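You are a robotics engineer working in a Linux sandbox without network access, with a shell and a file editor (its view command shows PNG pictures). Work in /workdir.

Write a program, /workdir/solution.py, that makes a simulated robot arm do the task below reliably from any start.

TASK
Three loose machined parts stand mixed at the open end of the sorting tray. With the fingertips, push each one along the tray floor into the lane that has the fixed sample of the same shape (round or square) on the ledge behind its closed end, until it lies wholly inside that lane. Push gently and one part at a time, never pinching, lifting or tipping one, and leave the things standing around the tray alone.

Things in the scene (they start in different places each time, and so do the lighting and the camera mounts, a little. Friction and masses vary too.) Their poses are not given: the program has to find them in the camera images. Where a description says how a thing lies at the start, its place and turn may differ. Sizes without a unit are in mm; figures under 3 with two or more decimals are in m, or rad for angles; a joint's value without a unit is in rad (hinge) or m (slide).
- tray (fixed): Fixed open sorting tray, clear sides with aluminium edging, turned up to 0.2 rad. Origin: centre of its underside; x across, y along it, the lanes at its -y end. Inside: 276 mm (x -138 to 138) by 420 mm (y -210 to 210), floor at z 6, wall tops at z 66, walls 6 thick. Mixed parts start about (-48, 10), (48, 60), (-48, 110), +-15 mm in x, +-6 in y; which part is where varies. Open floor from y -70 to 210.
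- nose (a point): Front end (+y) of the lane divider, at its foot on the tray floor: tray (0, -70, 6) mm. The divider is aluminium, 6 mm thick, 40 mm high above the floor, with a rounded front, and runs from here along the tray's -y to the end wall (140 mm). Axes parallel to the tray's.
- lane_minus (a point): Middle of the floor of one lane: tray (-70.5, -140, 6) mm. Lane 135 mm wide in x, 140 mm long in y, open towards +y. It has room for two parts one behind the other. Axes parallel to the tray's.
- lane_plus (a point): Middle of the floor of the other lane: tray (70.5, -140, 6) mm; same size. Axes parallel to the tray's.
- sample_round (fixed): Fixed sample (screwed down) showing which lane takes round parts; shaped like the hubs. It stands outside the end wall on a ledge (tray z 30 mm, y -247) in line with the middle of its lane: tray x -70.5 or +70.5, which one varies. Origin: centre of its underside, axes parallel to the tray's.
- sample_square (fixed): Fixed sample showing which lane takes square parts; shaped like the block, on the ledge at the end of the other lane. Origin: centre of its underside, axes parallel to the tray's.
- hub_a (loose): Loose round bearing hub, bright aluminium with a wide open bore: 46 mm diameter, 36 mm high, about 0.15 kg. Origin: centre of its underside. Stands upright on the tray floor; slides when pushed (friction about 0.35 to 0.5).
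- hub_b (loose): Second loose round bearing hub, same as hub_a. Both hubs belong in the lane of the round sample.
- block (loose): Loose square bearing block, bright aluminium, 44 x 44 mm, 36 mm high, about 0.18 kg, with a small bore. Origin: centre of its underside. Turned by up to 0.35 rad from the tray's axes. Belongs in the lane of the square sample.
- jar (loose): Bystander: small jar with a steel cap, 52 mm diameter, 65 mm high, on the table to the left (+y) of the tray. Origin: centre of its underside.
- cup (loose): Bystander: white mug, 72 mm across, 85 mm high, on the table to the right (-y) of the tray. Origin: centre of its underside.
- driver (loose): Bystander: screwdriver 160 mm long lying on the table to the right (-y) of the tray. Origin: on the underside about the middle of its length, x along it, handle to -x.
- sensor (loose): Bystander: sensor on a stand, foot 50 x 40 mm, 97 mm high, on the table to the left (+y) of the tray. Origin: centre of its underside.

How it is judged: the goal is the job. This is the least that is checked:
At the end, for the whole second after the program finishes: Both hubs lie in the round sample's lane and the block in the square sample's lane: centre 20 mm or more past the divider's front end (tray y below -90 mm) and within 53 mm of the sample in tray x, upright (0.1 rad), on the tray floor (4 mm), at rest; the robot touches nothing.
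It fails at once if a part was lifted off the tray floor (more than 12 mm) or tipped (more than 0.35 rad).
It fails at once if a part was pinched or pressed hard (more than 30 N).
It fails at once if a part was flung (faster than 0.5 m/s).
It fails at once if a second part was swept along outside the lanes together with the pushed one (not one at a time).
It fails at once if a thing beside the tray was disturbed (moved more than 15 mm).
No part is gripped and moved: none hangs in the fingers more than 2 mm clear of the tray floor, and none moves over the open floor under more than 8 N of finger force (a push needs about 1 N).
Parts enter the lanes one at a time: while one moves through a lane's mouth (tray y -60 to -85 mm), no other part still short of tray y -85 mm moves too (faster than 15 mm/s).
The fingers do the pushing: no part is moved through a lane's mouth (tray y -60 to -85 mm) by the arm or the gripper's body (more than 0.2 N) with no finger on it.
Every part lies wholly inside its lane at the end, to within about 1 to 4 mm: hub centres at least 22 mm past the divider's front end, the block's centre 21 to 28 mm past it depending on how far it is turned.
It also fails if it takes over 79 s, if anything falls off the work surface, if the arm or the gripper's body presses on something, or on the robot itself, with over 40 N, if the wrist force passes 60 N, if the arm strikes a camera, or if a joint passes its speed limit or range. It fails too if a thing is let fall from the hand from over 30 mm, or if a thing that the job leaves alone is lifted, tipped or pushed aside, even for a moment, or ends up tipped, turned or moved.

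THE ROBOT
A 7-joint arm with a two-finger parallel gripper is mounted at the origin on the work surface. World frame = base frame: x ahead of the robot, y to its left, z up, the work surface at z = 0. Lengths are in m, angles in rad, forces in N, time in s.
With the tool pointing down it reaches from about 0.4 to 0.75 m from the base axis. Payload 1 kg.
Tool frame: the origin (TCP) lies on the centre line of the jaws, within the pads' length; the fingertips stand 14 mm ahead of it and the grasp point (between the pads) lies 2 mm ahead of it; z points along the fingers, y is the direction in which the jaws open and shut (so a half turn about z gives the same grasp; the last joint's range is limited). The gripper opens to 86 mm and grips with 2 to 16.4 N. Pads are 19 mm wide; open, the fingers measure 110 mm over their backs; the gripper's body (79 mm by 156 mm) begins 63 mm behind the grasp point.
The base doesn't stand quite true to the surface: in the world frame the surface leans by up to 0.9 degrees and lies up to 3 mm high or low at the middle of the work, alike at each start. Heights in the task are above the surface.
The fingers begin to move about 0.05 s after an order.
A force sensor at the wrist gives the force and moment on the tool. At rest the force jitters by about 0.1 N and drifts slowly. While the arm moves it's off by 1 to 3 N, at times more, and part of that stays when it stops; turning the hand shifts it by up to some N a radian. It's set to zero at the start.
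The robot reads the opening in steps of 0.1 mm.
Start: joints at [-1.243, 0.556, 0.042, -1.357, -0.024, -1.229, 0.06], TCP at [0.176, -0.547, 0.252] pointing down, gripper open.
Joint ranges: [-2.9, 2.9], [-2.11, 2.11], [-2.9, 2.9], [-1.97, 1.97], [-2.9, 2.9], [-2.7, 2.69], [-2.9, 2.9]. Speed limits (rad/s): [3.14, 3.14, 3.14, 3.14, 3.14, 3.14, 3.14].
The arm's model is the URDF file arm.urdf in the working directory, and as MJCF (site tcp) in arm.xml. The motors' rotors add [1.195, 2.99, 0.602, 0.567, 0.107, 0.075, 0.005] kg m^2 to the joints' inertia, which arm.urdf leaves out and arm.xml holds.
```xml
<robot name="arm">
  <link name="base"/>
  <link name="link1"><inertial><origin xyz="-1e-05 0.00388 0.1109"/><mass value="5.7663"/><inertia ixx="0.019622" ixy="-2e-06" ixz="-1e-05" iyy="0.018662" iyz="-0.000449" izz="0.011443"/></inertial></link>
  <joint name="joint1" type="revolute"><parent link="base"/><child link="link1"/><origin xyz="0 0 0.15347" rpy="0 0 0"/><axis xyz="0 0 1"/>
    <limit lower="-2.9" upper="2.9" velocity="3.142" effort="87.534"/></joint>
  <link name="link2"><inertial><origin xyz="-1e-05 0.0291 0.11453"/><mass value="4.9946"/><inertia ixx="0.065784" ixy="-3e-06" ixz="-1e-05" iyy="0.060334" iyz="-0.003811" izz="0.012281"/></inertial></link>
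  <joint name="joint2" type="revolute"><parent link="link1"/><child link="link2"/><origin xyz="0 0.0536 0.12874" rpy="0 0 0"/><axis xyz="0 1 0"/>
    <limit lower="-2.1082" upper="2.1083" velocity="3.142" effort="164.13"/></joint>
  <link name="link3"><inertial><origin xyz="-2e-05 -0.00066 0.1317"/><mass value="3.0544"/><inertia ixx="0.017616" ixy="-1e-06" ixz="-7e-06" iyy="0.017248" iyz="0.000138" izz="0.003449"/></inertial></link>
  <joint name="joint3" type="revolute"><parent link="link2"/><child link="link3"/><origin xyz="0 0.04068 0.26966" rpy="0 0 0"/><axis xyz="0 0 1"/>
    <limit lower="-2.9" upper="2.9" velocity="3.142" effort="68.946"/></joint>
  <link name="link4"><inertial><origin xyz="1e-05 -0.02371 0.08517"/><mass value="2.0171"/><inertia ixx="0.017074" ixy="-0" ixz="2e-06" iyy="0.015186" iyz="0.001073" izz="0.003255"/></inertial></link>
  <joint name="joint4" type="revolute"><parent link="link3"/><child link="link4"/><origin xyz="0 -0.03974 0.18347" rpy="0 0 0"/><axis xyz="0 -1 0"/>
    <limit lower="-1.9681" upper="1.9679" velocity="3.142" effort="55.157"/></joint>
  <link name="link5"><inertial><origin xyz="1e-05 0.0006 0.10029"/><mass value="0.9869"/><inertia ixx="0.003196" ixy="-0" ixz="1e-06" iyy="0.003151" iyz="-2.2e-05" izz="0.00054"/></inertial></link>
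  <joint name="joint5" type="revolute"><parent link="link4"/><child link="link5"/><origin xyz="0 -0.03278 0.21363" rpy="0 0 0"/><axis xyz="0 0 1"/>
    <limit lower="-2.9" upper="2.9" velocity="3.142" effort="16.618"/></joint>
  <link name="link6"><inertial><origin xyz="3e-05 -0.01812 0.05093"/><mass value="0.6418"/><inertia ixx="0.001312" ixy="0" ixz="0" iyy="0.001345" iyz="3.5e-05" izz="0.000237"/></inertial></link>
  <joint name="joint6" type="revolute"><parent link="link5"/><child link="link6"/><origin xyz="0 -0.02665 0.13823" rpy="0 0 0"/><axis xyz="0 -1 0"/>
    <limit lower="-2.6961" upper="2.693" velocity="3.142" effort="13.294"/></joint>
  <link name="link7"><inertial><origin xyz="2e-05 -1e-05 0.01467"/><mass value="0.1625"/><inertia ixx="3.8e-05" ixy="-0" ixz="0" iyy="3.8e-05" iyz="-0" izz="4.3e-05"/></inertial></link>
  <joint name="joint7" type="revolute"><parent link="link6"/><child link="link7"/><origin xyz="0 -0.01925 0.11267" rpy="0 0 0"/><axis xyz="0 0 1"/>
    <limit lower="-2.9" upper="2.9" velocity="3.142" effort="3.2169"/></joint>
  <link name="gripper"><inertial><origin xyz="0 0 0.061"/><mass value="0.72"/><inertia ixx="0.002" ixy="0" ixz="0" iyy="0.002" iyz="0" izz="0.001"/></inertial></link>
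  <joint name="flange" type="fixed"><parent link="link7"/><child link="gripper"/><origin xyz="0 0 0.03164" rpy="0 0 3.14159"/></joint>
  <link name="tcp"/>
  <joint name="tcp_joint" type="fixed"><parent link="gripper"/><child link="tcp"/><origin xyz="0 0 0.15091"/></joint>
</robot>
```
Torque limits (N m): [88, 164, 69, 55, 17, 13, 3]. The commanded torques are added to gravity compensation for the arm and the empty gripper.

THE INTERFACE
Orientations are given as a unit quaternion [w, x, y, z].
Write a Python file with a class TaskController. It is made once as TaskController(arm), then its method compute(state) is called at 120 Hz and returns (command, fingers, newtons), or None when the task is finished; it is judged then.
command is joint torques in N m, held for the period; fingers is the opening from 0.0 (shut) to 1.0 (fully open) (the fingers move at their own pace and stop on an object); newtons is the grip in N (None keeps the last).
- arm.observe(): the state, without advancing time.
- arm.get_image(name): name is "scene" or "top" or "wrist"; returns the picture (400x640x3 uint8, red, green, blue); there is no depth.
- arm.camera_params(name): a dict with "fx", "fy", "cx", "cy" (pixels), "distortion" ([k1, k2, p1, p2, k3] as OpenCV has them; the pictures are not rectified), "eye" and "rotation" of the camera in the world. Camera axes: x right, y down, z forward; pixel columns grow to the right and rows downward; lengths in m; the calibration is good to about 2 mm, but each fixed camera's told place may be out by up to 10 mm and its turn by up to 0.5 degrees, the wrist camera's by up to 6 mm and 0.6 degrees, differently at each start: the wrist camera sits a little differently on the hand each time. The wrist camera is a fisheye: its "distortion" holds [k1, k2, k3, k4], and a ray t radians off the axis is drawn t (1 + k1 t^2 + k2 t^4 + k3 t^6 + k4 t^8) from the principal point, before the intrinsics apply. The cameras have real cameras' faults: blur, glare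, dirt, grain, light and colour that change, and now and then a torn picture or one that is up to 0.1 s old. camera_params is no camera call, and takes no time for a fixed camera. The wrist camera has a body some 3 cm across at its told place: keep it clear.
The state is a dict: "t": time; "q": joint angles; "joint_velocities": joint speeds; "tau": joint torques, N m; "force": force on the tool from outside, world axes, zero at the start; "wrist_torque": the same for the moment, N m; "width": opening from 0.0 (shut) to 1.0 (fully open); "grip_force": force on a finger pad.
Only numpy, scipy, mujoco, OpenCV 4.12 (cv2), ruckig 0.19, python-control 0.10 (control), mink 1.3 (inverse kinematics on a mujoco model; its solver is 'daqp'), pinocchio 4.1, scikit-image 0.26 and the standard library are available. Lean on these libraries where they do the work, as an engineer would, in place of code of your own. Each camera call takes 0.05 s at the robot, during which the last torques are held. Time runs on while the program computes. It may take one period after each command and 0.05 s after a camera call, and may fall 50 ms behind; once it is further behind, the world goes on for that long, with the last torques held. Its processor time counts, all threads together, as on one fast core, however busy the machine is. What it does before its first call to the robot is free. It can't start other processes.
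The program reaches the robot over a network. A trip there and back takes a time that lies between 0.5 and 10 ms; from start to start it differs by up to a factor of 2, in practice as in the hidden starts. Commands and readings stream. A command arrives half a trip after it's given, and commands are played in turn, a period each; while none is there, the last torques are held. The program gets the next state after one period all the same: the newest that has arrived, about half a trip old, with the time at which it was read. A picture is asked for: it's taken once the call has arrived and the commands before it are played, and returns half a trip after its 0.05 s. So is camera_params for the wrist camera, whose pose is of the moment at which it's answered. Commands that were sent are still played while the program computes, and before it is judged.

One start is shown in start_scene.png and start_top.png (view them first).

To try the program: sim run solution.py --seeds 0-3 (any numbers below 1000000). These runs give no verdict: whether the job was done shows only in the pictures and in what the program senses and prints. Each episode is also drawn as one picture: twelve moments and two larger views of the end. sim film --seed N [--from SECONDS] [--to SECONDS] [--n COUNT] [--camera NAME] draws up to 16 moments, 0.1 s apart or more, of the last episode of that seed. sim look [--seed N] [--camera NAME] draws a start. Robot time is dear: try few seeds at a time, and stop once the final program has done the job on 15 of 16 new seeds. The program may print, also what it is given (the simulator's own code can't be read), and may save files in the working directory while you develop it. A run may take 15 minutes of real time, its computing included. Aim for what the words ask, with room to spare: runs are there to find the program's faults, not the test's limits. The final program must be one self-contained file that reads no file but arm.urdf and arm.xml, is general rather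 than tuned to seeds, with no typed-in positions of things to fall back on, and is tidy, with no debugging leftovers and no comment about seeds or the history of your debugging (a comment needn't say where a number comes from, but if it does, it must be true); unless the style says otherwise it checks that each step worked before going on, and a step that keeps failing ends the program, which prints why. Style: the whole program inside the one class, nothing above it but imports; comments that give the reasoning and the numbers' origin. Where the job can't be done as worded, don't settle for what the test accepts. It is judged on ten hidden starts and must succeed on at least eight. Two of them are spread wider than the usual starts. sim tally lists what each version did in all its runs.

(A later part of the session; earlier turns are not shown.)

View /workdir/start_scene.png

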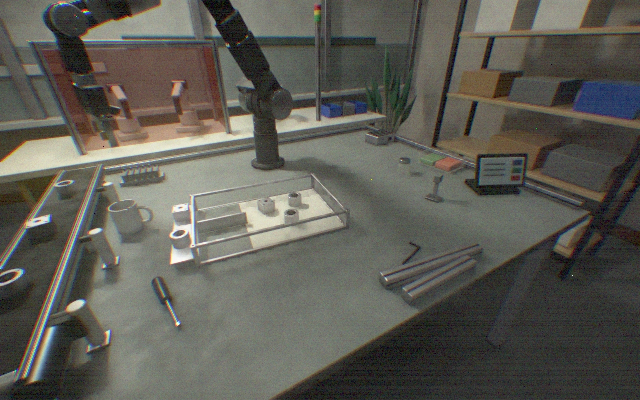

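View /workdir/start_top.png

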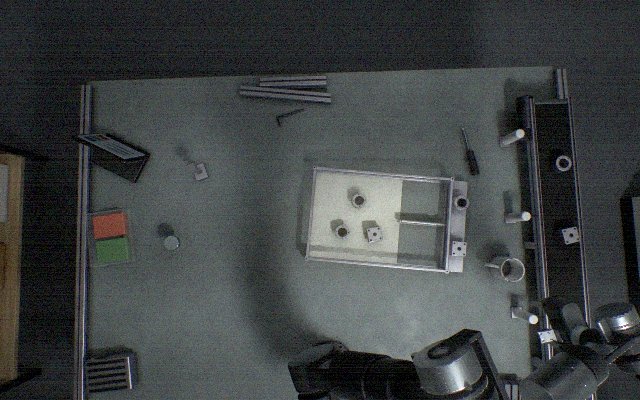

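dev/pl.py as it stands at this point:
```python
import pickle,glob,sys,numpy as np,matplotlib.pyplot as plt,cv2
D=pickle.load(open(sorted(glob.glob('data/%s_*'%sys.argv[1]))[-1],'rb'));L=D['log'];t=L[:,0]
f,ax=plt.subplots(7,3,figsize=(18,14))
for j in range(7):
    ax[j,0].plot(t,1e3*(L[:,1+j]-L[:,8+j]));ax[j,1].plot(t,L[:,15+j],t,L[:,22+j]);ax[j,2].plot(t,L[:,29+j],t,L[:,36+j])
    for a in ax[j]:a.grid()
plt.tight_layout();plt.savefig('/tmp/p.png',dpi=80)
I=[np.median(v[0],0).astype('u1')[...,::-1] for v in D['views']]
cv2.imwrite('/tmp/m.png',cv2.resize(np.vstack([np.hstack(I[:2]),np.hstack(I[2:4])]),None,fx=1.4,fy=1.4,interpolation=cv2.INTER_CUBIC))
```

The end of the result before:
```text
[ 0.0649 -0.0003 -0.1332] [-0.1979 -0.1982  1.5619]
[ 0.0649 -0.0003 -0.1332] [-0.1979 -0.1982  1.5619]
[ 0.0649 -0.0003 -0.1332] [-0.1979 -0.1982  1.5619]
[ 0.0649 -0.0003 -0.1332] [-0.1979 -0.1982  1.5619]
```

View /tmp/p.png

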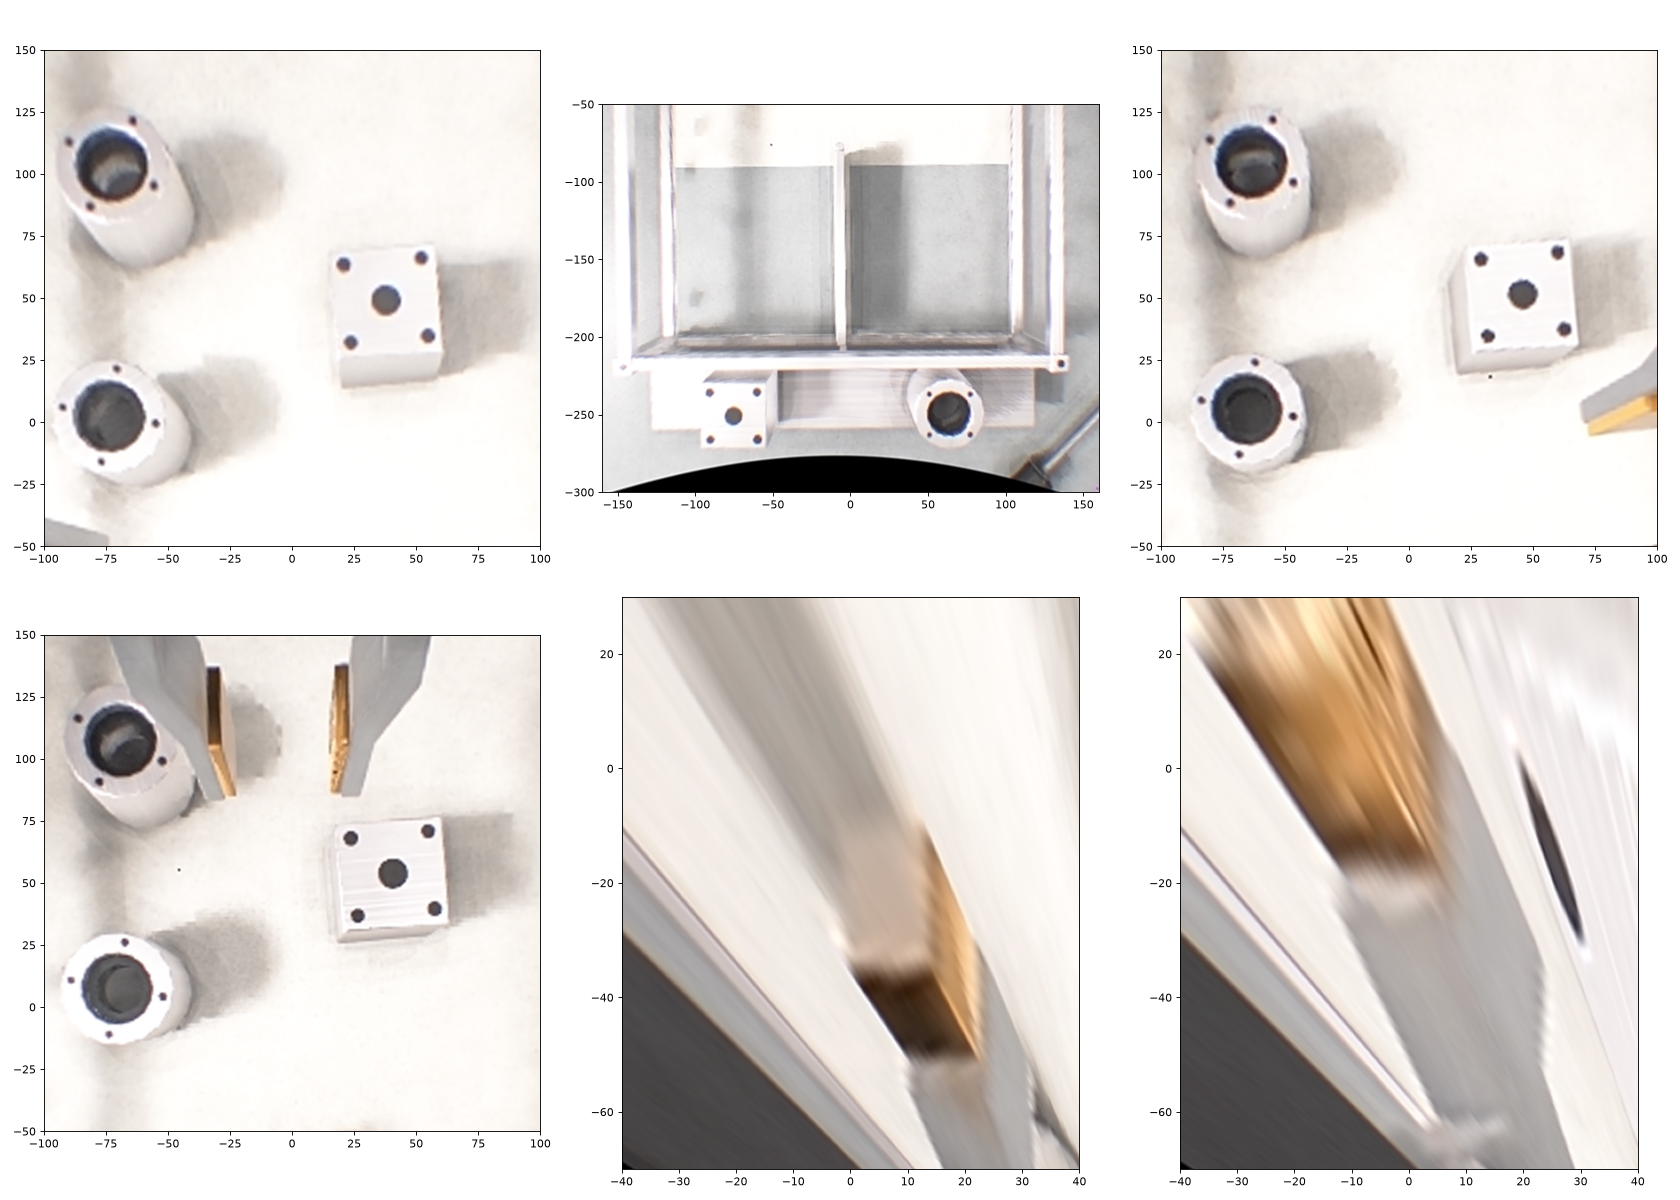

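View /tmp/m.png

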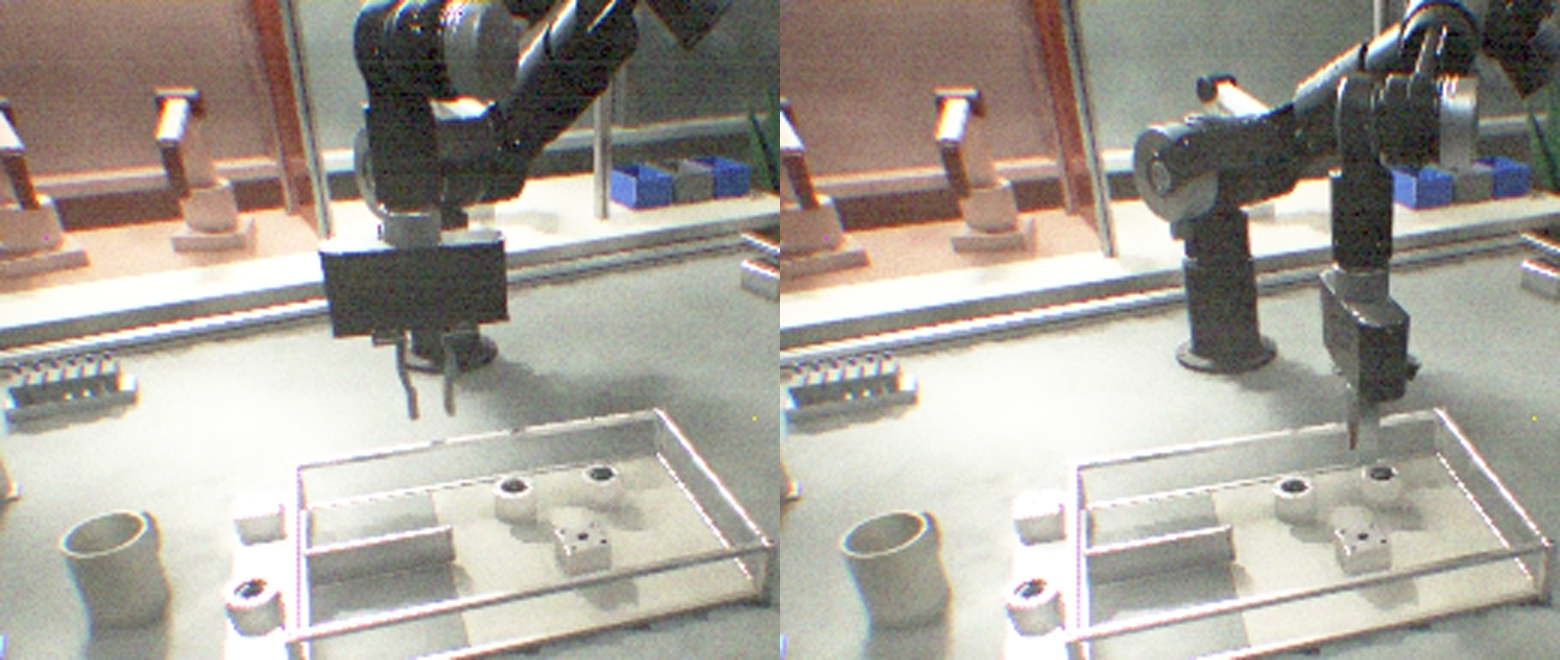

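```bash
cd /workdir; cat > solution.py <<'E'
import cv2
import mink
import mujoco
import numpy as np
from ruckig import InputParameter, Ruckig, Trajectory
from scipy.interpolate import CubicSpline
from scipy.ndimage import map_coordinates, uniform_filter1d
from scipy.optimize import least_squares, minimize
from scipy.spatial.transform import Rotation


class TaskController:
    """Sorts two hubs and a block into their lanes by pushing with the fingertips.

    1. The top camera finds the tray roughly, to tell the wrist camera where to look.
    2. Wrist pictures from several sides fix the tray, the parts and the wrist
       camera's own mount in one fit.
    3. The fingers are held a little apart and never close. Their two edges cradle a
       hub, or lie flat on a face of the block, so the part follows the hand along a
       gently curved path that is planned clear of everything else.
    4. After each push the parts are looked at again, and the next push is planned
       from what is seen.

    The steps are generators that yield one joint target a period (None: stay put).
    Tray coordinates are in mm, world coordinates in m. A heading is an angle about
    the tray's z, zero towards the lanes (-y), positive towards +x.
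    """

    DT = 1 / 120
    TIME_LIMIT = 79.0

    # Tray and parts, mm, from the task's description.
    HALF_WIDTH, HALF_LENGTH, WALL = 138, 210, 6
    FLOOR_Z, RIM_Z = 6, 66
    NOSE_Y, LANE_X, SAMPLE_Y = -70, 70.5, -247
    PART_TOP_Z, SAMPLE_TOP_Z = 6 + 36, 30 + 36
    HUB_RADIUS, BLOCK_HALF = 23, 22
    COUNT = {"hub": 2, "block": 1}

    # Holes in the parts' tops, mm, measured in rectified wrist pictures.
    HUB_BORE_RADIUS, BLOCK_BORE_RADIUS, BOLT_RADIUS, BOLT_OFFSET = 14.5, 6, 3, 15.5
    MIN_MATCH = 0.6  # least correlation with a drawn top that counts as a sighting

    # Hand poses (tray x, y, z, heading of the camera's side) to look from. The first
    # two face each other, so that an error in the camera's mount shows as a
    # disagreement; both keep the fingers beside the parts in the picture. The last two
    # are spares, for when glare or dirt hides something.
    VIEWS = ((70, -70, 190, -np.pi / 2), (-70, -70, 190, np.pi / 2),
             (0, 180, 140, 0.0), (70, -20, 170, -np.pi / 2), (-70, -120, 170, np.pi / 2))

    # The pusher, mm. A 26 mm gap meets a hub 34 degrees either side of its middle and
    # leaves both fingers on the block's 44 mm face.
    GAP, FULL_OPENING = 26, 86
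    PAD_HALF = 9.5                # half the pads' 19 mm width
    PUSH_Z = FLOOR_Z + 14 + 11    # fingertips (14 ahead of the TCP) 11 above the floor
    HOVER_Z = RIM_Z + 14 + 25     # fingertips 25 above the walls
    STAND_OFF = 8                 # room between fingers and part on the way down and up
    STEP = 4                      # spacing of the points of a path
    PUSH_SPEED, LIFT_SPEED = 60, 110  # mm/s
    MAX_FORCE = 6.0               # N: a push needs 1, the moving sensor errs by up to 3
    MAX_PUSHES = 4                # for one part

    # Servo. The joints are elastic and their angles are read on the link side, which is
    # stable only with KP below the joint's stiffness. KP of joints 2 to 5 is about 0.4 of
    # the stiffness that their sag under gravity shows. Friction is from logged moves.
    KP = np.array([1100.0, 1300.0, 450.0, 450.0, 90.0, 70.0, 10.0])
    KD = np.array([75.0, 110.0, 28.0, 28.0, 4.5, 3.5, 0.2])
    KI = 4.0 * KP
    DRY_FRICTION = np.array([3.5, 9.0, 3.7, 2.8, 0.95, 0.65, 0.24])
    VISCOUS_FRICTION = np.array([2.7, 3.0, 2.0, 2.0, 0.5, 0.4, 0.13])
    JOINT_SPEED = np.array([1.2, 1.0, 1.2, 1.2, 1.5, 1.5, 2.2])  # at most 70 % of the limit

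    # With joint 3 at -1 rad the elbow swings out, and by the arm's model the upright
    # hand then reaches as near as 0.38 m (0.47 m with joint 3 at 0). Outside REACH the
    # hand leans, about the wrist 0.295 m above the TCP.
    ELBOW, REACH, WRIST_HEIGHT = -1.0, (0.38, 0.735), 0.295
    Q_SEED = np.array([0.5, 1.0, -1.0, -1.5, 1.0, -1.0, 0.0])  # picks the elbow-up solution
    MAX_Q7 = 2.75

    def __init__(self, arm):
        cv2.setNumThreads(1)
        self.arm = arm
        self.model = mujoco.MjModel.from_xml_path("arm.xml")
        self.model.opt.gravity[:] = 0  # the robot compensates gravity itself
        self.data = mujoco.MjData(self.model)
        self.ik = mink.Configuration(self.model)
        self.tool_task = mink.FrameTask("tcp", "site", position_cost=1.0, orientation_cost=0.3)
        self.elbow_task = mink.PostureTask(self.model, cost=[0, 0, 0.3, 0, 0, 0, 0])
        self.elbow_task.set_target(self.ELBOW * np.eye(7)[2])
        self.tops = {kind: self.draw_top(kind) for kind in self.COUNT}

        self.state = self.q_ref = None
        self.v_ref, self.integral = np.zeros(7), np.zeros(7)
        self.lens = None    # the wrist camera's intrinsics
        self.mount = None   # (R, p) of the wrist camera in the tool frame
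        self.tray = None    # (R, p) of the tray in the world
        self.lane = {}      # kind -> tray x of its lane
        self.job = self.sort_parts()

    def compute(self, state):
        self.state = state
        if self.q_ref is None:
            self.q_ref = np.array(state["q"])
        try:
            target = next(self.job)
        except StopIteration:
            return None
        except RuntimeError as reason:
            print(f"Giving up at {state['t']:.1f} s: {reason}")
            return None
        torque = self.servo(self.q_ref if target is None else target)
        return torque, self.GAP / self.FULL_OPENING, 10.0

    # ------------------------------------------------------------------ the job

    def sort_parts(self):
        yield from self.find_tray()
        parts = yield from self.calibrate()
        if abs(self.state["width"] * self.FULL_OPENING - self.GAP) > 2:
            raise RuntimeError("the fingers did not take up the pushing gap")
        pushes = 0
        while left := [part for part in parts if not self.is_sorted(part)]:
            done = len(parts) - len(left)
            if pushes >= self.MAX_PUSHES + 2 * done:
                raise RuntimeError(f"{len(left)} part(s) still outside their lanes after {pushes} pushes")
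            kind, path = self.choose_push(left, parts)
            yield
            yield from self.push(kind, path)
            pushes += 1
            parts = yield from self.survey()
        print(f"All three parts seen inside their lanes after {pushes} pushes, {self.state['t']:.1f} s.")

    def is_sorted(self, part):
        """Whether the part is on its own side and wholly past the nose, 8 mm to spare."""
        kind, x, y, turn = part
        reach = self.HUB_RADIUS if kind == "hub" else self.BLOCK_HALF * (abs(np.cos(turn)) + abs(np.sin(turn)))
        return y + reach < self.NOSE_Y - 8 and abs(x - self.lane[kind]) < 48

    def push(self, kind, path):
        """Come down behind the part, take it along the path (x, y, heading), back off and rise."""
        behind = self.centre_offset(kind)
        hand = np.c_[path[:, :2] - behind * self.direction(path[:, 2]), np.full(len(path), self.PUSH_Z), path[:, 2]]
        run_up = hand[0] - np.outer(np.arange(self.STAND_OFF, 0, -self.STEP), [*self.direction(hand[0, 3]), 0, 0])
        hand = np.vstack([run_up, hand])
        # Turning, the lifts, the run-up and the last look take about 7 s more.
        if self.state["t"] + len(hand) * self.STEP / self.PUSH_SPEED + 7 > self.TIME_LIMIT:
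            raise RuntimeError("no time is left for another push")

        above = np.array([*hand[0, :2], self.HOVER_Z, hand[0, 3]])
        descent = np.linspace(above, hand[0], 8)
        joints = self.joint_path(np.vstack([descent[:-1], hand]), self.Q_SEED)
        # The pusher is the same after half a turn: take the nearest turn that stays in range.
        turns = [k * np.pi for k in range(-3, 4) if np.abs(joints[:, 6] + k * np.pi).max() < self.MAX_Q7]
        if not turns:
            raise RuntimeError("the push turns the hand further than joint 7 allows")
        turn = min(turns, key=lambda t: abs(joints[0, 6] + t - self.q_ref[6]))
        joints[:, 6] += turn
        yield

        yield from self.move_joints(joints[0])
        if (yield from self.follow(joints[:8], self.HOVER_Z - self.PUSH_Z, self.LIFT_SPEED, guarded=True)) < 1:
            print("The fingers met something on the way down.")
        else:
            share = yield from self.follow(joints[7:], (len(hand) - 1) * self.STEP, self.PUSH_SPEED, guarded=True)
            if share < 1:
                print(f"The {kind} resisted; the push was stopped.")
            # Back off first: rising against the part could lift or tip it.
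            heading = hand[round(share * (len(hand) - 1)), 3]
            yield from self.shift([*(-self.STAND_OFF * self.direction(heading)), 0], self.PUSH_SPEED)
        yield from self.shift([0, 0, self.HOVER_Z - self.PUSH_Z], 1.5 * self.LIFT_SPEED)

    # ----------------------------------------------------------------- planning

    @staticmethod
    def direction(heading):
        return np.stack([np.sin(heading), -np.cos(heading)], axis=-1)

    def centre_offset(self, kind):
        """How far ahead of the TCP the centre of a pushed part rides."""
        if kind == "hub":
            return self.PAD_HALF + np.sqrt(self.HUB_RADIUS ** 2 - (self.GAP / 2) ** 2)
        return self.PAD_HALF + self.BLOCK_HALF

    def choose_push(self, left, parts):
        """The next push. Parts nearest the lanes go first, as that clears the way for the rest."""
        left = sorted(left, key=lambda part: part[2])
        for planner in (self.plan_to_lane, self.plan_nudge):
            for part in left:
                others = [other for other in parts if other is not part]
                # The first hub goes in deep, 15 mm from the end wall, and leaves room for
                # the second, which ends 25 mm inside the lane. The block has a lane to itself.
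                if part[0] == "block":
                    goal_y = -135
                else:
                    twin = next(other for other in others if other[0] == "hub")
                    goal_y = -118 if self.is_sorted(twin) else -172
                _, path = planner(part, goal_y, self.distance_map(others))
                if path is not None:
                    return part[0], path
        raise RuntimeError("no clear path to a lane was found for any part that is left")

    def distance_map(self, obstacles):
        """Distance to the nearest wall, divider or other part, on a 1 mm grid over the floor."""
        corner = np.array([self.HALF_WIDTH, self.HALF_LENGTH])
        free = np.pad(np.ones(2 * corner[::-1] - 1, np.uint8), 1)
        cv2.rectangle(free, (self.HALF_WIDTH - self.WALL // 2, 0),
                      (self.HALF_WIDTH + self.WALL // 2, self.HALF_LENGTH + self.NOSE_Y), 0, -1)
        for kind, x, y, turn in obstacles:
            centre = corner + [x, y]
            if kind == "hub":
                cv2.circle(free, np.rint(centre).astype(int).tolist(), self.HUB_RADIUS, 0, -1)
            else:
                box = cv2.boxPoints((tuple(centre), (2 * self.BLOCK_HALF,) * 2, np.degrees(turn)))
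                cv2.fillConvexPoly(free, np.rint(box).astype(np.int32), 0)
        return cv2.distanceTransform(free, cv2.DIST_L2, cv2.DIST_MASK_PRECISE)

    def clearance(self, kind, xy, heading, distances):
        """Room around the part and the fingers at each point of each path."""
        behind = self.centre_offset(kind)
        # Discs (ahead, aside, radius) that cover the fingers, 12 mm thick, and the part.
        fingers = [(-behind + a, side * (self.GAP / 2 + 6), 6) for a in (-5, 5) for side in (-1, 1)]
        if kind == "hub":
            body = [(0, 0, self.HUB_RADIUS)]
        else:
            body = [(0, 0, self.BLOCK_HALF)] + [(a, b, 4) for a in (-19, 19) for b in (-19, 19)]
        ahead = self.direction(heading)
        aside = ahead[..., ::-1] * [-1, 1]

        def room(discs, at):
            least = np.inf
            for a, b, radius in discs:
                point = xy[:, at] + a * ahead[:, at] + b * aside[:, at]
                col = np.clip(point[..., 0] + self.HALF_WIDTH + 0.5, 0, 2 * self.HALF_WIDTH).astype(int)
                row = np.clip(point[..., 1] + self.HALF_LENGTH + 0.5, 0, 2 * self.HALF_LENGTH).astype(int)
                least = np.minimum(least, distances[row, col] - radius)
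            return least

        # A part that already stands close to something must be allowed to move away
        # from it: it is credited with 8 mm that fade over the first 20 mm.
        credit = np.clip(8 - 0.4 * self.STEP * np.arange(xy.shape[1]), 0, None)
        landing = room([(a - self.STAND_OFF, b, radius) for a, b, radius in fingers], slice(0, 1))
        return np.minimum(landing, np.minimum(room(fingers, slice(None)), room(body, slice(None)) + credit))

    @staticmethod
    def start_headings(part):
        """A hub can be pushed any way, the block only square to one of its faces."""
        if part[0] == "hub":
            return np.radians(np.arange(-110, 111, 10))
        return (part[3] + np.arange(4) * np.pi / 2 + np.pi) % (2 * np.pi) - np.pi

    def plan_to_lane(self, part, goal_y, distances):
        """Best (score, path) into the lane among paths that turn, run straight, turn and run straight."""
        kind, x, y, _ = part
        if kind == "hub":
            first_turns, radii = np.radians([-30, 0, 30]), [60]
        else:
            # The block stays flat on both fingers while the turning radius exceeds
            # c^2 / e = 62 mm, with its friction acting at most at its corners (c = 31 mm)
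            # and the fingers e = 15.5 mm off its middle.
            first_turns, radii = np.radians(np.arange(-60, 61, 10)), [95, 130, 200]
        starts = self.start_headings(part)
        grid = np.meshgrid(starts[np.abs(starts) < 2.1], first_turns, np.arange(0, 181, 20),
                           np.radians([-20, 0, 20]), radii)
        start, first, run, last, radius = (g.reshape(-1, 1) for g in grid)
        s = np.arange(0, 420, self.STEP) - 12  # the first 12 mm are straight, to seat the part
        second = last - start - first
        heading = (start + np.sign(first) * np.clip(s / radius, 0, np.abs(first))
                   + np.sign(second) * np.clip((s - run) / radius - np.abs(first), 0, np.abs(second)))
        heading = uniform_filter1d(heading, 5, axis=1, mode="nearest")
        moves = self.STEP * self.direction(heading)
        xy = np.cumsum(moves, axis=1) - moves + [x, y]

        end = np.argmax(xy[..., 1] < goal_y + self.STEP / 2, axis=1)
        off_lane = np.abs(xy[np.arange(len(end)), end, 0] - self.lane[kind])
        keep = (end > 0) & (off_lane < 35)
        if not keep.any():
            return -np.inf, None
        xy, heading, end, off_lane, radius = xy[keep], heading[keep], end[keep], off_lane[keep], radius[keep, 0]
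        used = np.arange(len(s)) <= end[:, None]
        room = np.where(used, self.clearance(kind, xy, heading, distances), np.inf)
        turning = (np.abs(np.diff(heading, axis=1)) * used[:, 1:]).sum(axis=1)
        # The tightest spot counts most. Room along the rest of the way, little and gentle
        # turning, a short way and an end in the middle of the lane settle the rest.
        tightest = room.min(axis=1)
        score = (np.minimum(tightest, 20) - 0.02 * np.clip(25 - room, 0, None).sum(axis=1)
                 - 250 * turning / radius - 0.01 * self.STEP * end - 0.1 * off_lane)
        score[tightest < 7] = -np.inf  # 7 mm covers the errors of sight and servo together
        best = np.argmax(score)
        if score[best] == -np.inf:
            return -np.inf, None
        return score[best], np.c_[xy[best], heading[best]][:end[best] + 1]

    def plan_nudge(self, part, goal_y, distances):
        """Best (score, path) of a short straight push after which a path to the lane exists."""
        kind, x, y, turn = part
        best = (-np.inf, None)
        for start in self.start_headings(part) if kind == "block" else np.arange(-3, 5) * np.pi / 4:
            for length in (20, 40):
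                xy = [x, y] + np.outer(np.arange(0, length + 1, self.STEP), self.direction(start))
                heading = np.full(len(xy), start)
                if self.clearance(kind, xy[None], heading[None], distances).min() >= 5:
                    score, _ = self.plan_to_lane((kind, *xy[-1], turn), goal_y, distances)
                    if score > best[0]:
                        best = (score, np.c_[xy, heading])
        return best

    # -------------------------------------------------------------------- sight

    def picture(self, camera):
        """Grey median of three frames, which drops a torn one and most of the grain."""
        frames = []
        for _ in range(3):
            frames.append(cv2.cvtColor(self.arm.get_image(camera), cv2.COLOR_RGB2GRAY))
            yield
        a, b, c = frames
        return np.clip(c, np.minimum(a, b), np.maximum(a, b)).astype(np.float32)

    def find_tray(self):
        """Rough pose of the tray: where its rim, divider and lane mouths best fit the top picture's edges."""
        camera = self.arm.camera_params("top")
        rotation = Rotation.from_quat(camera["rotation"], scalar_first=True).as_matrix()
        cell = 0.003  # about one pixel
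        xs, ys = np.arange(0.15, 0.95, cell), np.arange(-0.6, 0.55, cell)  # all that the arm can reach ahead
        plane = np.dstack([*np.meshgrid(xs, ys), np.full((len(ys), len(xs)), self.RIM_Z / 1000)])
        rays = (plane - camera["eye"]) @ rotation
        ideal = rays[..., :2] / rays[..., 2:]
        r2 = (ideal ** 2).sum(axis=-1, keepdims=True)
        k1, k2, _, _, k3 = camera["distortion"]  # the tangential terms come to less than a pixel
        pixels = ideal * (1 + r2 * (k1 + r2 * (k2 + r2 * k3))) * [camera["fx"], camera["fy"]] + [camera["cx"], camera["cy"]]

        w, l = self.HALF_WIDTH + self.WALL / 2, self.HALF_LENGTH + self.WALL / 2
        lines = [([(-w, -l), (-w, l)], 1), ([(w, -l), (w, l)], 1), ([(0, -l), (0, self.NOSE_Y)], 1)]
        lines += [([(-w, y), (w, y)], -1) for y in (-l, self.NOSE_Y, l)]
        for _ in range(3):
            image = yield from self.picture("top")
            flat = cv2.remap(np.log(image + 10), pixels.astype(np.float32), None, cv2.INTER_LINEAR,
                             borderMode=cv2.BORDER_REPLICATE)
            gx, gy = cv2.Sobel(flat, -1, 1, 0), cv2.Sobel(flat, -1, 0, 1)
            strong = 4 * np.median(np.hypot(gx, gy)) + 1e-6
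            best = (-np.inf,)
            for yaw in np.arange(-0.39, 0.4, 0.03):
                c, s = float(np.cos(yaw)), float(np.sin(yaw))
                # Towards +1 on an edge along the tray, towards -1 on one across it.
                edges = np.tanh(np.abs(c * gx + s * gy) / strong) - np.tanh(np.abs(c * gy - s * gx) / strong)
                outline = np.zeros((181, 181), np.float32)
                for ends, sign in lines:
                    ends = np.array(ends) / 1000 / cell @ [[c, s], [-s, c]] + 90
                    cv2.line(outline, *np.rint(ends).astype(int).tolist(), sign, 2)
                fit = cv2.filter2D(edges, -1, outline / np.abs(outline).sum(), borderType=cv2.BORDER_CONSTANT)
                _, score, _, (col, row) = cv2.minMaxLoc(fit)
                best = max(best, (score, xs[col], ys[row], yaw))
            score, x, y, yaw = best
            if score > 0.2:  # the tray scores about 0.5
                self.tray = (Rotation.from_euler("z", yaw).as_matrix(), np.array([x, y, 0.0]))
                return
        raise RuntimeError("the tray was not found in the top camera's pictures")

    def look(self, view):
        """Go to a view and return the wrist picture with the tool's pose."""
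        q = self.joint_path([view], self.Q_SEED)[0]
        q[6] = np.clip(q[6], -self.MAX_Q7, self.MAX_Q7)
        yield from self.move_joints(q)
        for _ in range(30):  # let the arm settle; a picture may also be 0.1 s old
            yield
        if self.lens is None:
            self.lens = self.arm.camera_params("wrist")
            rotation, position = self.tool_pose(self.state["q"])
            told = Rotation.from_quat(self.lens["rotation"], scalar_first=True).as_matrix()
            self.mount = (rotation.T @ told, rotation.T @ (self.lens["eye"] - position))
        before = self.state["q"]
        image = yield from self.picture("wrist")
        return image, self.tool_pose((before + self.state["q"]) / 2)

    @staticmethod
    def to_camera(points, tool, mount, tray):
        """Tray points (mm) in the wrist camera's frame (m)."""
        world = np.asarray(points) / 1000 @ tray[0].T + tray[1]
        return ((world - tool[1]) @ tool[0] - mount[1]) @ mount[0]

    def flatten(self, image, tool, xs, ys, z):
        """The wrist picture as it would look from straight above, true to scale at tray height z."""
        plane = np.dstack([*np.meshgrid(xs, ys), np.full((len(ys), len(xs)), z)])
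        rays = self.to_camera(plane, tool, self.mount, self.tray)
        lens = self.lens
        matrix = np.array([[lens["fx"], 0, lens["cx"]], [0, lens["fy"], lens["cy"]], [0, 0, 1]])
        pixels = cv2.fisheye.distortPoints(rays[..., :2] / rays[..., 2:], matrix, np.array(lens["distortion"]))
        return cv2.remap(image, pixels.astype(np.float32), None, cv2.INTER_CUBIC, borderMode=cv2.BORDER_REPLICATE)

    def draw_top(self, kind):
        """A part's top at 1 mm a pixel, bright with dark holes, and the mask of where it is valid.

        The mask stops short of the outer edge, which shows poorly against the bright floor.
        """
        x, y = np.meshgrid(np.arange(-30.0, 31), np.arange(-30.0, 31))
        if kind == "hub":
            from_hole = np.hypot(x, y) - self.HUB_BORE_RADIUS
            mask = np.hypot(x, y) < self.HUB_RADIUS - 2
        else:
            from_bolt = np.hypot(np.abs(x) - self.BOLT_OFFSET, np.abs(y) - self.BOLT_OFFSET) - self.BOLT_RADIUS
            from_hole = np.minimum(np.hypot(x, y) - self.BLOCK_BORE_RADIUS, from_bolt)
            mask = np.maximum(np.abs(x), np.abs(y)) < self.BLOCK_HALF - 1
        return np.tanh(from_hole).astype(np.float32), mask.astype(np.float32)

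    def match(self, flat, kind, count):
        """Up to count (column, row, turn) at which a top of this kind shows in a flattened picture."""
        top, mask = self.tops[kind]
        turns = np.arange(-40, 41, 10) if kind == "block" else [0]
        scores = []
        for turn in turns:
            spin = cv2.getRotationMatrix2D((30, 30), -float(turn), 1)
            shape, weight = (cv2.warpAffine(a, spin, a.shape) for a in (top, mask))
            weight /= weight.sum()
            shape -= (shape * weight).sum()
            shape /= np.sqrt((shape ** 2 * weight).sum())
            variance = cv2.filter2D(flat ** 2, -1, weight) - cv2.filter2D(flat, -1, weight) ** 2
            # Normalised correlation; the added 3 grey levels keep blank areas from scoring.
            scores.append(cv2.filter2D(flat, -1, shape * weight) / np.sqrt(np.abs(variance) + 3 ** 2))
        peaks, best_turn = np.max(scores, axis=0), np.argmax(scores, axis=0)

        rows, cols = np.nonzero(mask)
        drawn, spots = top[rows, cols], (cols - 30) + 1j * (rows - 30)

        def mismatch(pose):
            at = pose[0] + 1j * pose[1] + spots * np.exp(1j * pose[2] * (kind == "block"))
            return -np.corrcoef(drawn, map_coordinates(flat, [at.imag, at.real], order=1, mode="nearest"))[0, 1]

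        found = []
        for _ in range(count):
            _, score, _, (col, row) = cv2.minMaxLoc(peaks)
            if score < 0.8 * self.MIN_MATCH:
                break
            cv2.circle(peaks, (col, row), 35, -1, -1)
            guess = np.array([col, row, np.radians(turns[best_turn[row, col]])])
            simplex = np.vstack([guess, guess + np.diag([1, 1, 0.05])])
            fine = minimize(mismatch, guess, method="Nelder-Mead",
                            options={"initial_simplex": simplex, "xatol": 0.03, "maxfev": 80})
            if -fine.fun > self.MIN_MATCH:
                found.append(fine.x)
        return found

    def sight(self, image, tool, samples=False):
        """The loose parts, or else the samples, seen in a picture: (kind, tray x, y, turn)."""
        xs = np.arange(-self.HALF_WIDTH - 10, self.HALF_WIDTH + 11)
        if samples:
            ys, z = np.arange(self.SAMPLE_Y - 60, self.SAMPLE_Y + 61), self.SAMPLE_TOP_Z
        else:
            ys, z = np.arange(-self.HALF_LENGTH - 10, self.HALF_LENGTH + 11), self.PART_TOP_Z
        flat = self.flatten(image, tool, xs, ys, z)
        return [(kind, xs[0] + col, ys[0] + row, turn) for kind, count in self.COUNT.items()
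                for col, row, turn in self.match(flat, kind, 1 if samples else count)]

    def calibrate(self):
        """Look from several sides until one fit explains the sightings; return the parts."""
        records = []
        for index in (0, 2, 1, 3, 4):  # in this order the hand turns one way only
            image, tool = yield from self.look(self.VIEWS[index])
            records.append((tool, self.sight(image, tool), self.sight(image, tool, samples=True)))
            yield
            if len(records) >= 3 and self.fit_scene(records):
                return (yield from self.survey((image, tool)))
        raise RuntimeError("the wrist camera's views of the parts and samples do not agree")

    def fit_scene(self, records):
        """Fit the camera's mount, the tray's pose and the parts' places to all sightings at once."""
        parts = self.merge(part for _, seen, _ in reversed(records) for part in seen)
        votes = sum(np.sign(x) * (1 if kind == "hub" else -1) for _, _, seen in records for kind, x, _, _ in seen)
        if parts is None or abs(votes) < 3:
            return False
        lane = {"hub": np.sign(votes) * self.LANE_X, "block": -np.sign(votes) * self.LANE_X}
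        marks = [(kind, x, y, self.PART_TOP_Z) for kind, x, y, _ in parts]
        marks += [(kind, x, self.SAMPLE_Y, self.SAMPLE_TOP_Z) for kind, x in lane.items()]

        sightings = []  # (mark, tool pose, ray in the camera)
        for tool, seen_parts, seen_samples in records:
            for seen, z in ((seen_parts, self.PART_TOP_Z), (seen_samples, self.SAMPLE_TOP_Z)):
                for kind, x, y, _ in seen:
                    distance, mark = min((np.hypot(x - m[1], y - m[2]), i) for i, m in enumerate(marks)
                                         if m[0] == kind and m[3] == z)
                    if distance < 45:  # the errors of both cameras' mounts together
                        ray = self.to_camera([x, y, z], tool, self.mount, self.tray)
                        sightings.append((mark, tool, ray / np.linalg.norm(ray)))

        # The unknowns are corrections in units of their expected size: the mount's turn and
        # place, the tray's lean, turn and place (after the task's tolerances), the parts' places.
        spread = np.r_[[0.006] * 3, [0.004] * 3, 0.01, 0.01, 0.05, 0.03, 0.03, 0.003, [30] * 6]
        noise = 0.4  # mm, of one sighting

        def corrected(u):
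            d = u * spread
            mount = (self.mount[0] @ Rotation.from_rotvec(d[:3]).as_matrix(), self.mount[1] + d[3:6])
            tray = (Rotation.from_rotvec(d[6:9]).as_matrix() @ self.tray[0], self.tray[1] + d[9:12])
            points = np.array([m[1:] for m in marks])
            points[:3, :2] += d[12:].reshape(3, 2)
            return mount, tray, points

        def misses(u):
            mount, tray, points = corrected(u)
            at = np.array([self.to_camera(points[mark], tool, mount, tray) for mark, tool, _ in sightings])
            return 1000 * np.cross(at, [ray for _, _, ray in sightings])

        while np.bincount([mark for mark, _, _ in sightings], minlength=len(marks)).min() >= 2:
            fit = least_squares(lambda u: np.r_[misses(u).ravel() / noise, u], np.zeros(len(spread)), method="lm")
            errors = np.linalg.norm(misses(fit.x), axis=1)
            if errors.max() < 2:
                self.mount, self.tray, _ = corrected(fit.x)
                self.lane = lane
                return True
            del sightings[np.argmax(errors)]
        return False

    def merge(self, sightings):
        """The three parts, each by its first sighting, or None if one is missing."""
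        parts = []
        for new in sightings:
            is_new = all(np.hypot(new[1] - old[1], new[2] - old[2]) > 35 for old in parts)
            if is_new and sum(old[0] == new[0] for old in parts) < self.COUNT[new[0]]:
                parts.append(new)
        return parts if len(parts) == sum(self.COUNT.values()) else None

    def survey(self, at_hand=None):
        """Where the parts are now, from more than one view if something hides one."""
        seen = self.sight(*at_hand) if at_hand else []
        for index in (1, 4, 0, 3):
            if self.merge(seen):
                break
            seen += self.sight(*(yield from self.look(self.VIEWS[index])))
        if not (parts := self.merge(seen)):
            raise RuntimeError("a part cannot be seen in the tray")
        yield
        return parts

    # ------------------------------------------------------------------- motion

    def tool_pose(self, q):
        self.data.qpos[:] = q
        mujoco.mj_kinematics(self.model, self.data)
        return self.data.site_xmat[0].reshape(3, 3).copy(), self.data.site_xpos[0].copy()

    def lean(self, position):
        """The lean of the hand that keeps the wrist within reach; next to none inside REACH."""
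        radius = np.hypot(*position[:2])
        near, far = 0.005 * np.logaddexp(0, np.array([self.REACH[0] - radius, radius - self.REACH[1]]) / 0.005)
        return Rotation.from_rotvec(np.cross([0, 0, 1], position) / radius * (near - far) / self.WRIST_HEIGHT)

    def solve(self, position, upright, q):
        """Joint angles near q for a TCP position and an upright orientation of the hand."""
        quaternion = (self.lean(position) * upright).as_quat(scalar_first=True)
        self.tool_task.set_target(mink.SE3(np.r_[quaternion, position]))
        self.ik.update(q)
        for _ in range(40):
            step = mink.solve_ik(self.ik, [self.tool_task, self.elbow_task], 1.0, "daqp", 1e-6, limits=[])
            size = np.abs(step).max()
            self.ik.integrate_inplace(step / max(1, size / 0.3), 1.0)
            if size < 2e-3:  # what remains after this last step is of second order
                if (np.abs(self.ik.q) < self.model.jnt_range[:, 1] - 0.03)[:6].all():
                    return self.ik.q
                break
        raise RuntimeError(f"the arm cannot reach {position.round(3)}")

    def joint_path(self, poses, q):
        """Joint angles for hand poses (tray x, y, z, heading of the tool's x axis)."""
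        rotation, origin = self.tray
        tray_yaw = np.arctan2(rotation[1, 0], rotation[0, 0])
        joints = []
        for *point, heading in poses:
            upright = Rotation.from_euler("xz", [np.pi, tray_yaw + heading - np.pi / 2])
            q = self.solve(origin + rotation @ point / 1000, upright, q)
            joints.append(q)
        return np.array(joints)

    def progress(self, speed, acceleration):
        """Jerk-limited progress from 0 to 1, one value a period."""
        wish, plan = InputParameter(1), Trajectory(1)
        wish.current_position, wish.target_position = [0.0], [1.0]
        # Acceleration builds up over 0.17 s, about one period of the arm's own swing.
        wish.max_velocity, wish.max_acceleration, wish.max_jerk = [speed], [acceleration], [acceleration / 0.17]
        Ruckig(1).calculate(wish, plan)
        for t in np.arange(self.DT, plan.duration + self.DT, self.DT):
            yield plan.at_time(min(t, plan.duration))[0][0]

    def move_joints(self, q):
        start = self.q_ref
        seconds = max(np.abs((q - start) / self.JOINT_SPEED).max(), 0.05)
        for share in self.progress(1 / seconds, 2.2 / seconds):
            yield start + share * (q - start)

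    def follow(self, joints, length, speed, guarded=False):
        """Run along evenly spaced joint angles (length in mm, speed in mm/s); return the share done."""
        curve = CubicSpline(np.linspace(0, 1, len(joints)), joints)
        usual, felt = np.array(self.state["force"]), np.zeros(3)
        for share in self.progress(speed / length, 4 * speed / length):
            # The sensor's offset wanders as the hand moves, so it is tracked (over 1 s);
            # a jam raises the force much faster than that.
            felt += 0.4 * (self.state["force"] - usual - felt)
            usual += self.DT * felt
            if guarded and np.linalg.norm(felt) > self.MAX_FORCE:
                self.q_ref, self.v_ref, self.integral = np.array(self.state["q"]), np.zeros(7), np.zeros(7)
                return min(share, 0.999)
            yield curve(share)
        return 1.0

    def shift(self, offset, speed):
        """Move the hand in a straight line by an offset in tray axes (mm)."""
        rotation, position = self.tool_pose(self.q_ref)
        upright = self.lean(position).inv() * Rotation.from_matrix(rotation)
        joints = [self.q_ref]
        for share in np.linspace(0.25, 1, 4):
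            joints.append(self.solve(position + share * self.tray[0] @ offset / 1000, upright, joints[-1]))
        yield from self.follow(joints, np.linalg.norm(offset), speed)

    def servo(self, target):
        """Torques: the model's inverse dynamics and friction, with PID on the rest."""
        velocity = (target - self.q_ref) / self.DT
        self.data.qpos[:], self.data.qvel[:], self.data.qacc[:] = target, velocity, (velocity - self.v_ref) / self.DT
        mujoco.mj_inverse(self.model, self.data)
        friction = self.DRY_FRICTION * np.tanh(velocity / 0.004) + self.VISCOUS_FRICTION * velocity
        error = self.q_ref - self.state["q"]
        limit = 1.5 * self.DRY_FRICTION
        self.integral = np.clip(self.integral + self.KI * error * self.DT, -limit, limit)
        feedback = self.KP * error + self.KD * (self.v_ref - self.state["joint_velocities"]) + self.integral
        self.q_ref, self.v_ref = target, velocity
        return self.data.qfrc_inverse + friction + feedback
E
cat > dev/t3.py <<'E'
import sys;sys.path.insert(0,'.')
from solution import *
import pickle,glob,time
np.set_printoptions(precision=4,suppress=True,linewidth=150)
b=TaskController(None)
D=pickle.load(open(sorted(glob.glob('data/w_*'))[0],'rb'))
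x,y,a=D['tray'];b.tray=(Rotation.from_euler('z',a).as_matrix(),np.array([x,y,0]))
rec=[]
for ims,qs,c,sc in D['views']:
    R,p=tool=b.tool_pose(qs[-1]);b.lens=c
    b.mount=b.mount or (R.T@Rotation.from_quat(c['rotation'],scalar_first=True).as_matrix(),R.T@(c['eye']-p))
    im=cv2.cvtColor(np.median(ims,0).astype('f4'),cv2.COLOR_RGB2GRAY);t=time.time()
    rec.append((tool,b.sight(im,tool),b.sight(im,tool,True)));print(time.time()-t,[(p[0],np.array(p[1:])) for p in rec[-1][1]+rec[-1][2]])
m0=b.mount;t=time.time();print(b.fit_scene(rec),time.time()-t,b.mount[1]-m0[1],Rotation.from_matrix(m0[0].T@b.mount[0]).as_rotvec(),b.tray[1],Rotation.from_matrix(b.tray[0]).as_euler('zyx'))
for ims,qs,c,sc in D['views']:
    tool=b.tool_pose(qs[-1]);im=cv2.cvtColor(np.median(ims,0).astype('f4'),cv2.COLOR_RGB2GRAY)
    print([(p[0],np.array(p[1:])) for p in b.sight(im,tool)+b.sight(im,tool,True)])
E
python dev/t3.py
cat > dev/t4.py <<'E'
import sys;sys.path.insert(0,'.')
from solution import *
import time,matplotlib.pyplot as plt
b=TaskController(None);rng=np.random.default_rng(0);W=float(sys.argv[1])
f,ax=plt.subplots(3,6,figsize=(20,14));ax=ax.ravel();N=[];C=[];T=[];k=0
for n in range(150):
    kinds=list(rng.permutation(['hub','hub','block']));sg=rng.choice([-1,1]);b.lane={'hub':sg*70.5,'block':-sg*70.5}
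    U=(lambda:rng.uniform(-1,1)) if n%2 else (lambda:rng.choice([-1,1]))
    parts=[(str(kk),x+15*W*U(),y+6*W*U(),.35*W*U()) for kk,(x,y) in zip(kinds,[(-48,10),(48,60),(-48,110)])]
    p0=list(parts);paths=[];ok=True
    while left:=[p for p in parts if not b.is_sorted(p)]:
        t=time.time()
        try: kind,path=b.choose_push(left,parts)
        except RuntimeError: ok=False;break
        T.append(time.time()-t)
        i=[np.hypot(p[1]-path[0,0],p[2]-path[0,1])<1 for p in parts].index(True)
        C.append(b.clearance(kind,path[None,:,:2],path[None,:,2],b.distance_map(parts[:i]+parts[i+1:])).min())
        parts[i]=(kind,*path[-1]);paths.append((kind,path))
        if len(paths)>6: ok=False;break
    N.append(len(paths) if ok else 0)
    if k<18 and (n<10 or N[-1]!=3):
        a=ax[k];k+=1;a.plot([-138,138,138,-138,-138],[-210,-210,210,210,-210],'k',[0,0],[-210,-70],'k');a.set_aspect(1);a.set_title(str(N[-1]))
        for p in p0+parts:
            a.add_patch(plt.Circle(p[1:3],23,fill=0) if p[0]=='hub' else plt.Rectangle((p[1]-22,p[2]-22),44,44,angle=np.degrees(p[3]),rotation_point='center',fill=0))
        for kd,p in paths:a.plot(p[:,0],p[:,1])
print(np.bincount(N),np.percentile(C,[0,5,25,50]),np.percentile(T,[50,90,100]));plt.tight_layout();plt.savefig('/tmp/p.png',dpi=75)
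E
python dev/t4.py 1
```

View /tmp/p.png

```text
0.713637113571167 [('hub', array([-73.6605,   2.3937,  -0.0136])), ('hub', array([-72.6841, 103.2774,  -0.0061])), ('block', array([37.746 , 49.0119,  0.0886])), ('hub', array([  60.6457, -253.2499,    0.0358])), ('block', array([ -77.41  , -255.6183,    0.0143]))]
0.6017141342163086 [('hub', array([-99.389 , 105.5693,   0.0247])), ('hub', array([-71.4173,   6.5812,   0.0353])), ('hub', array([  63.3764, -249.643 ,   -0.0138])), ('block', array([ -75.5237, -251.2399,    0.0075]))]
0.603245735168457 [('hub', array([-65.4852,   5.2967,   0.0158])), ('hub', array([-63.6401, 104.4271,  -0.0222])), ('block', array([45.7784, 51.3994,  0.0871])), ('hub', array([  68.5133, -251.6968,    0.0286])), ('block', array([ -71.0722, -254.085 ,    0.0138]))]
0.5890772342681885 [('hub', array([-70.569 ,   7.4014,  -0.0177])), ('hub', array([-69.4637, 106.602 ,   0.0445])), ('block', array([40.5056, 53.6005,  0.0789]))]
True 0.16582965850830078 [ 0.0036 -0.0031 -0.0006] [0.002  0.0063 0.0051] [ 0.5296 -0.1117 -0.0003] [-0.1868 -0.0022  0.0096]
[('hub', array([-60.4879,  13.5954,   0.0242])), ('hub', array([-57.3394, 113.3735,  -0.0022])), ('block', array([51.7351, 58.286 ,  0.07  ])), ('hub', array([  70.4481, -246.6973,   -0.0198])), ('block', array([ -70.4688, -247.1636,   -0.0029]))]
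[('hub', array([-87.3033, 111.6609,   0.0449])), ('hub', array([-60.5916,  13.4798,  -0.0334])), ('hub', array([  70.514 , -247.2089,    0.0427])), ('block', array([ -70.3556, -246.632 ,   -0.0045]))]
[('hub', array([-60.4194,  13.5862,   0.0367])), ('hub', array([-56.7229, 113.3333,  -0.0078])), ('block', array([52.0012, 58.1138,  0.0792])), ('hub', array([  70.4208, -247.3061,   -0.0093])), ('block', array([ -70.3507, -247.3689,   -0.0031]))]
[('hub', array([-60.4823,  13.495 ,   0.0342])), ('hub', array([-57.3518, 112.6689,   0.0321])), ('block', array([51.8934, 57.9399,  0.0804]))]
[  0   0   0 139  11] [ 7.         12.46829605 16.         17.        ] [0.03636456 0.06139779 0.56809306]
```

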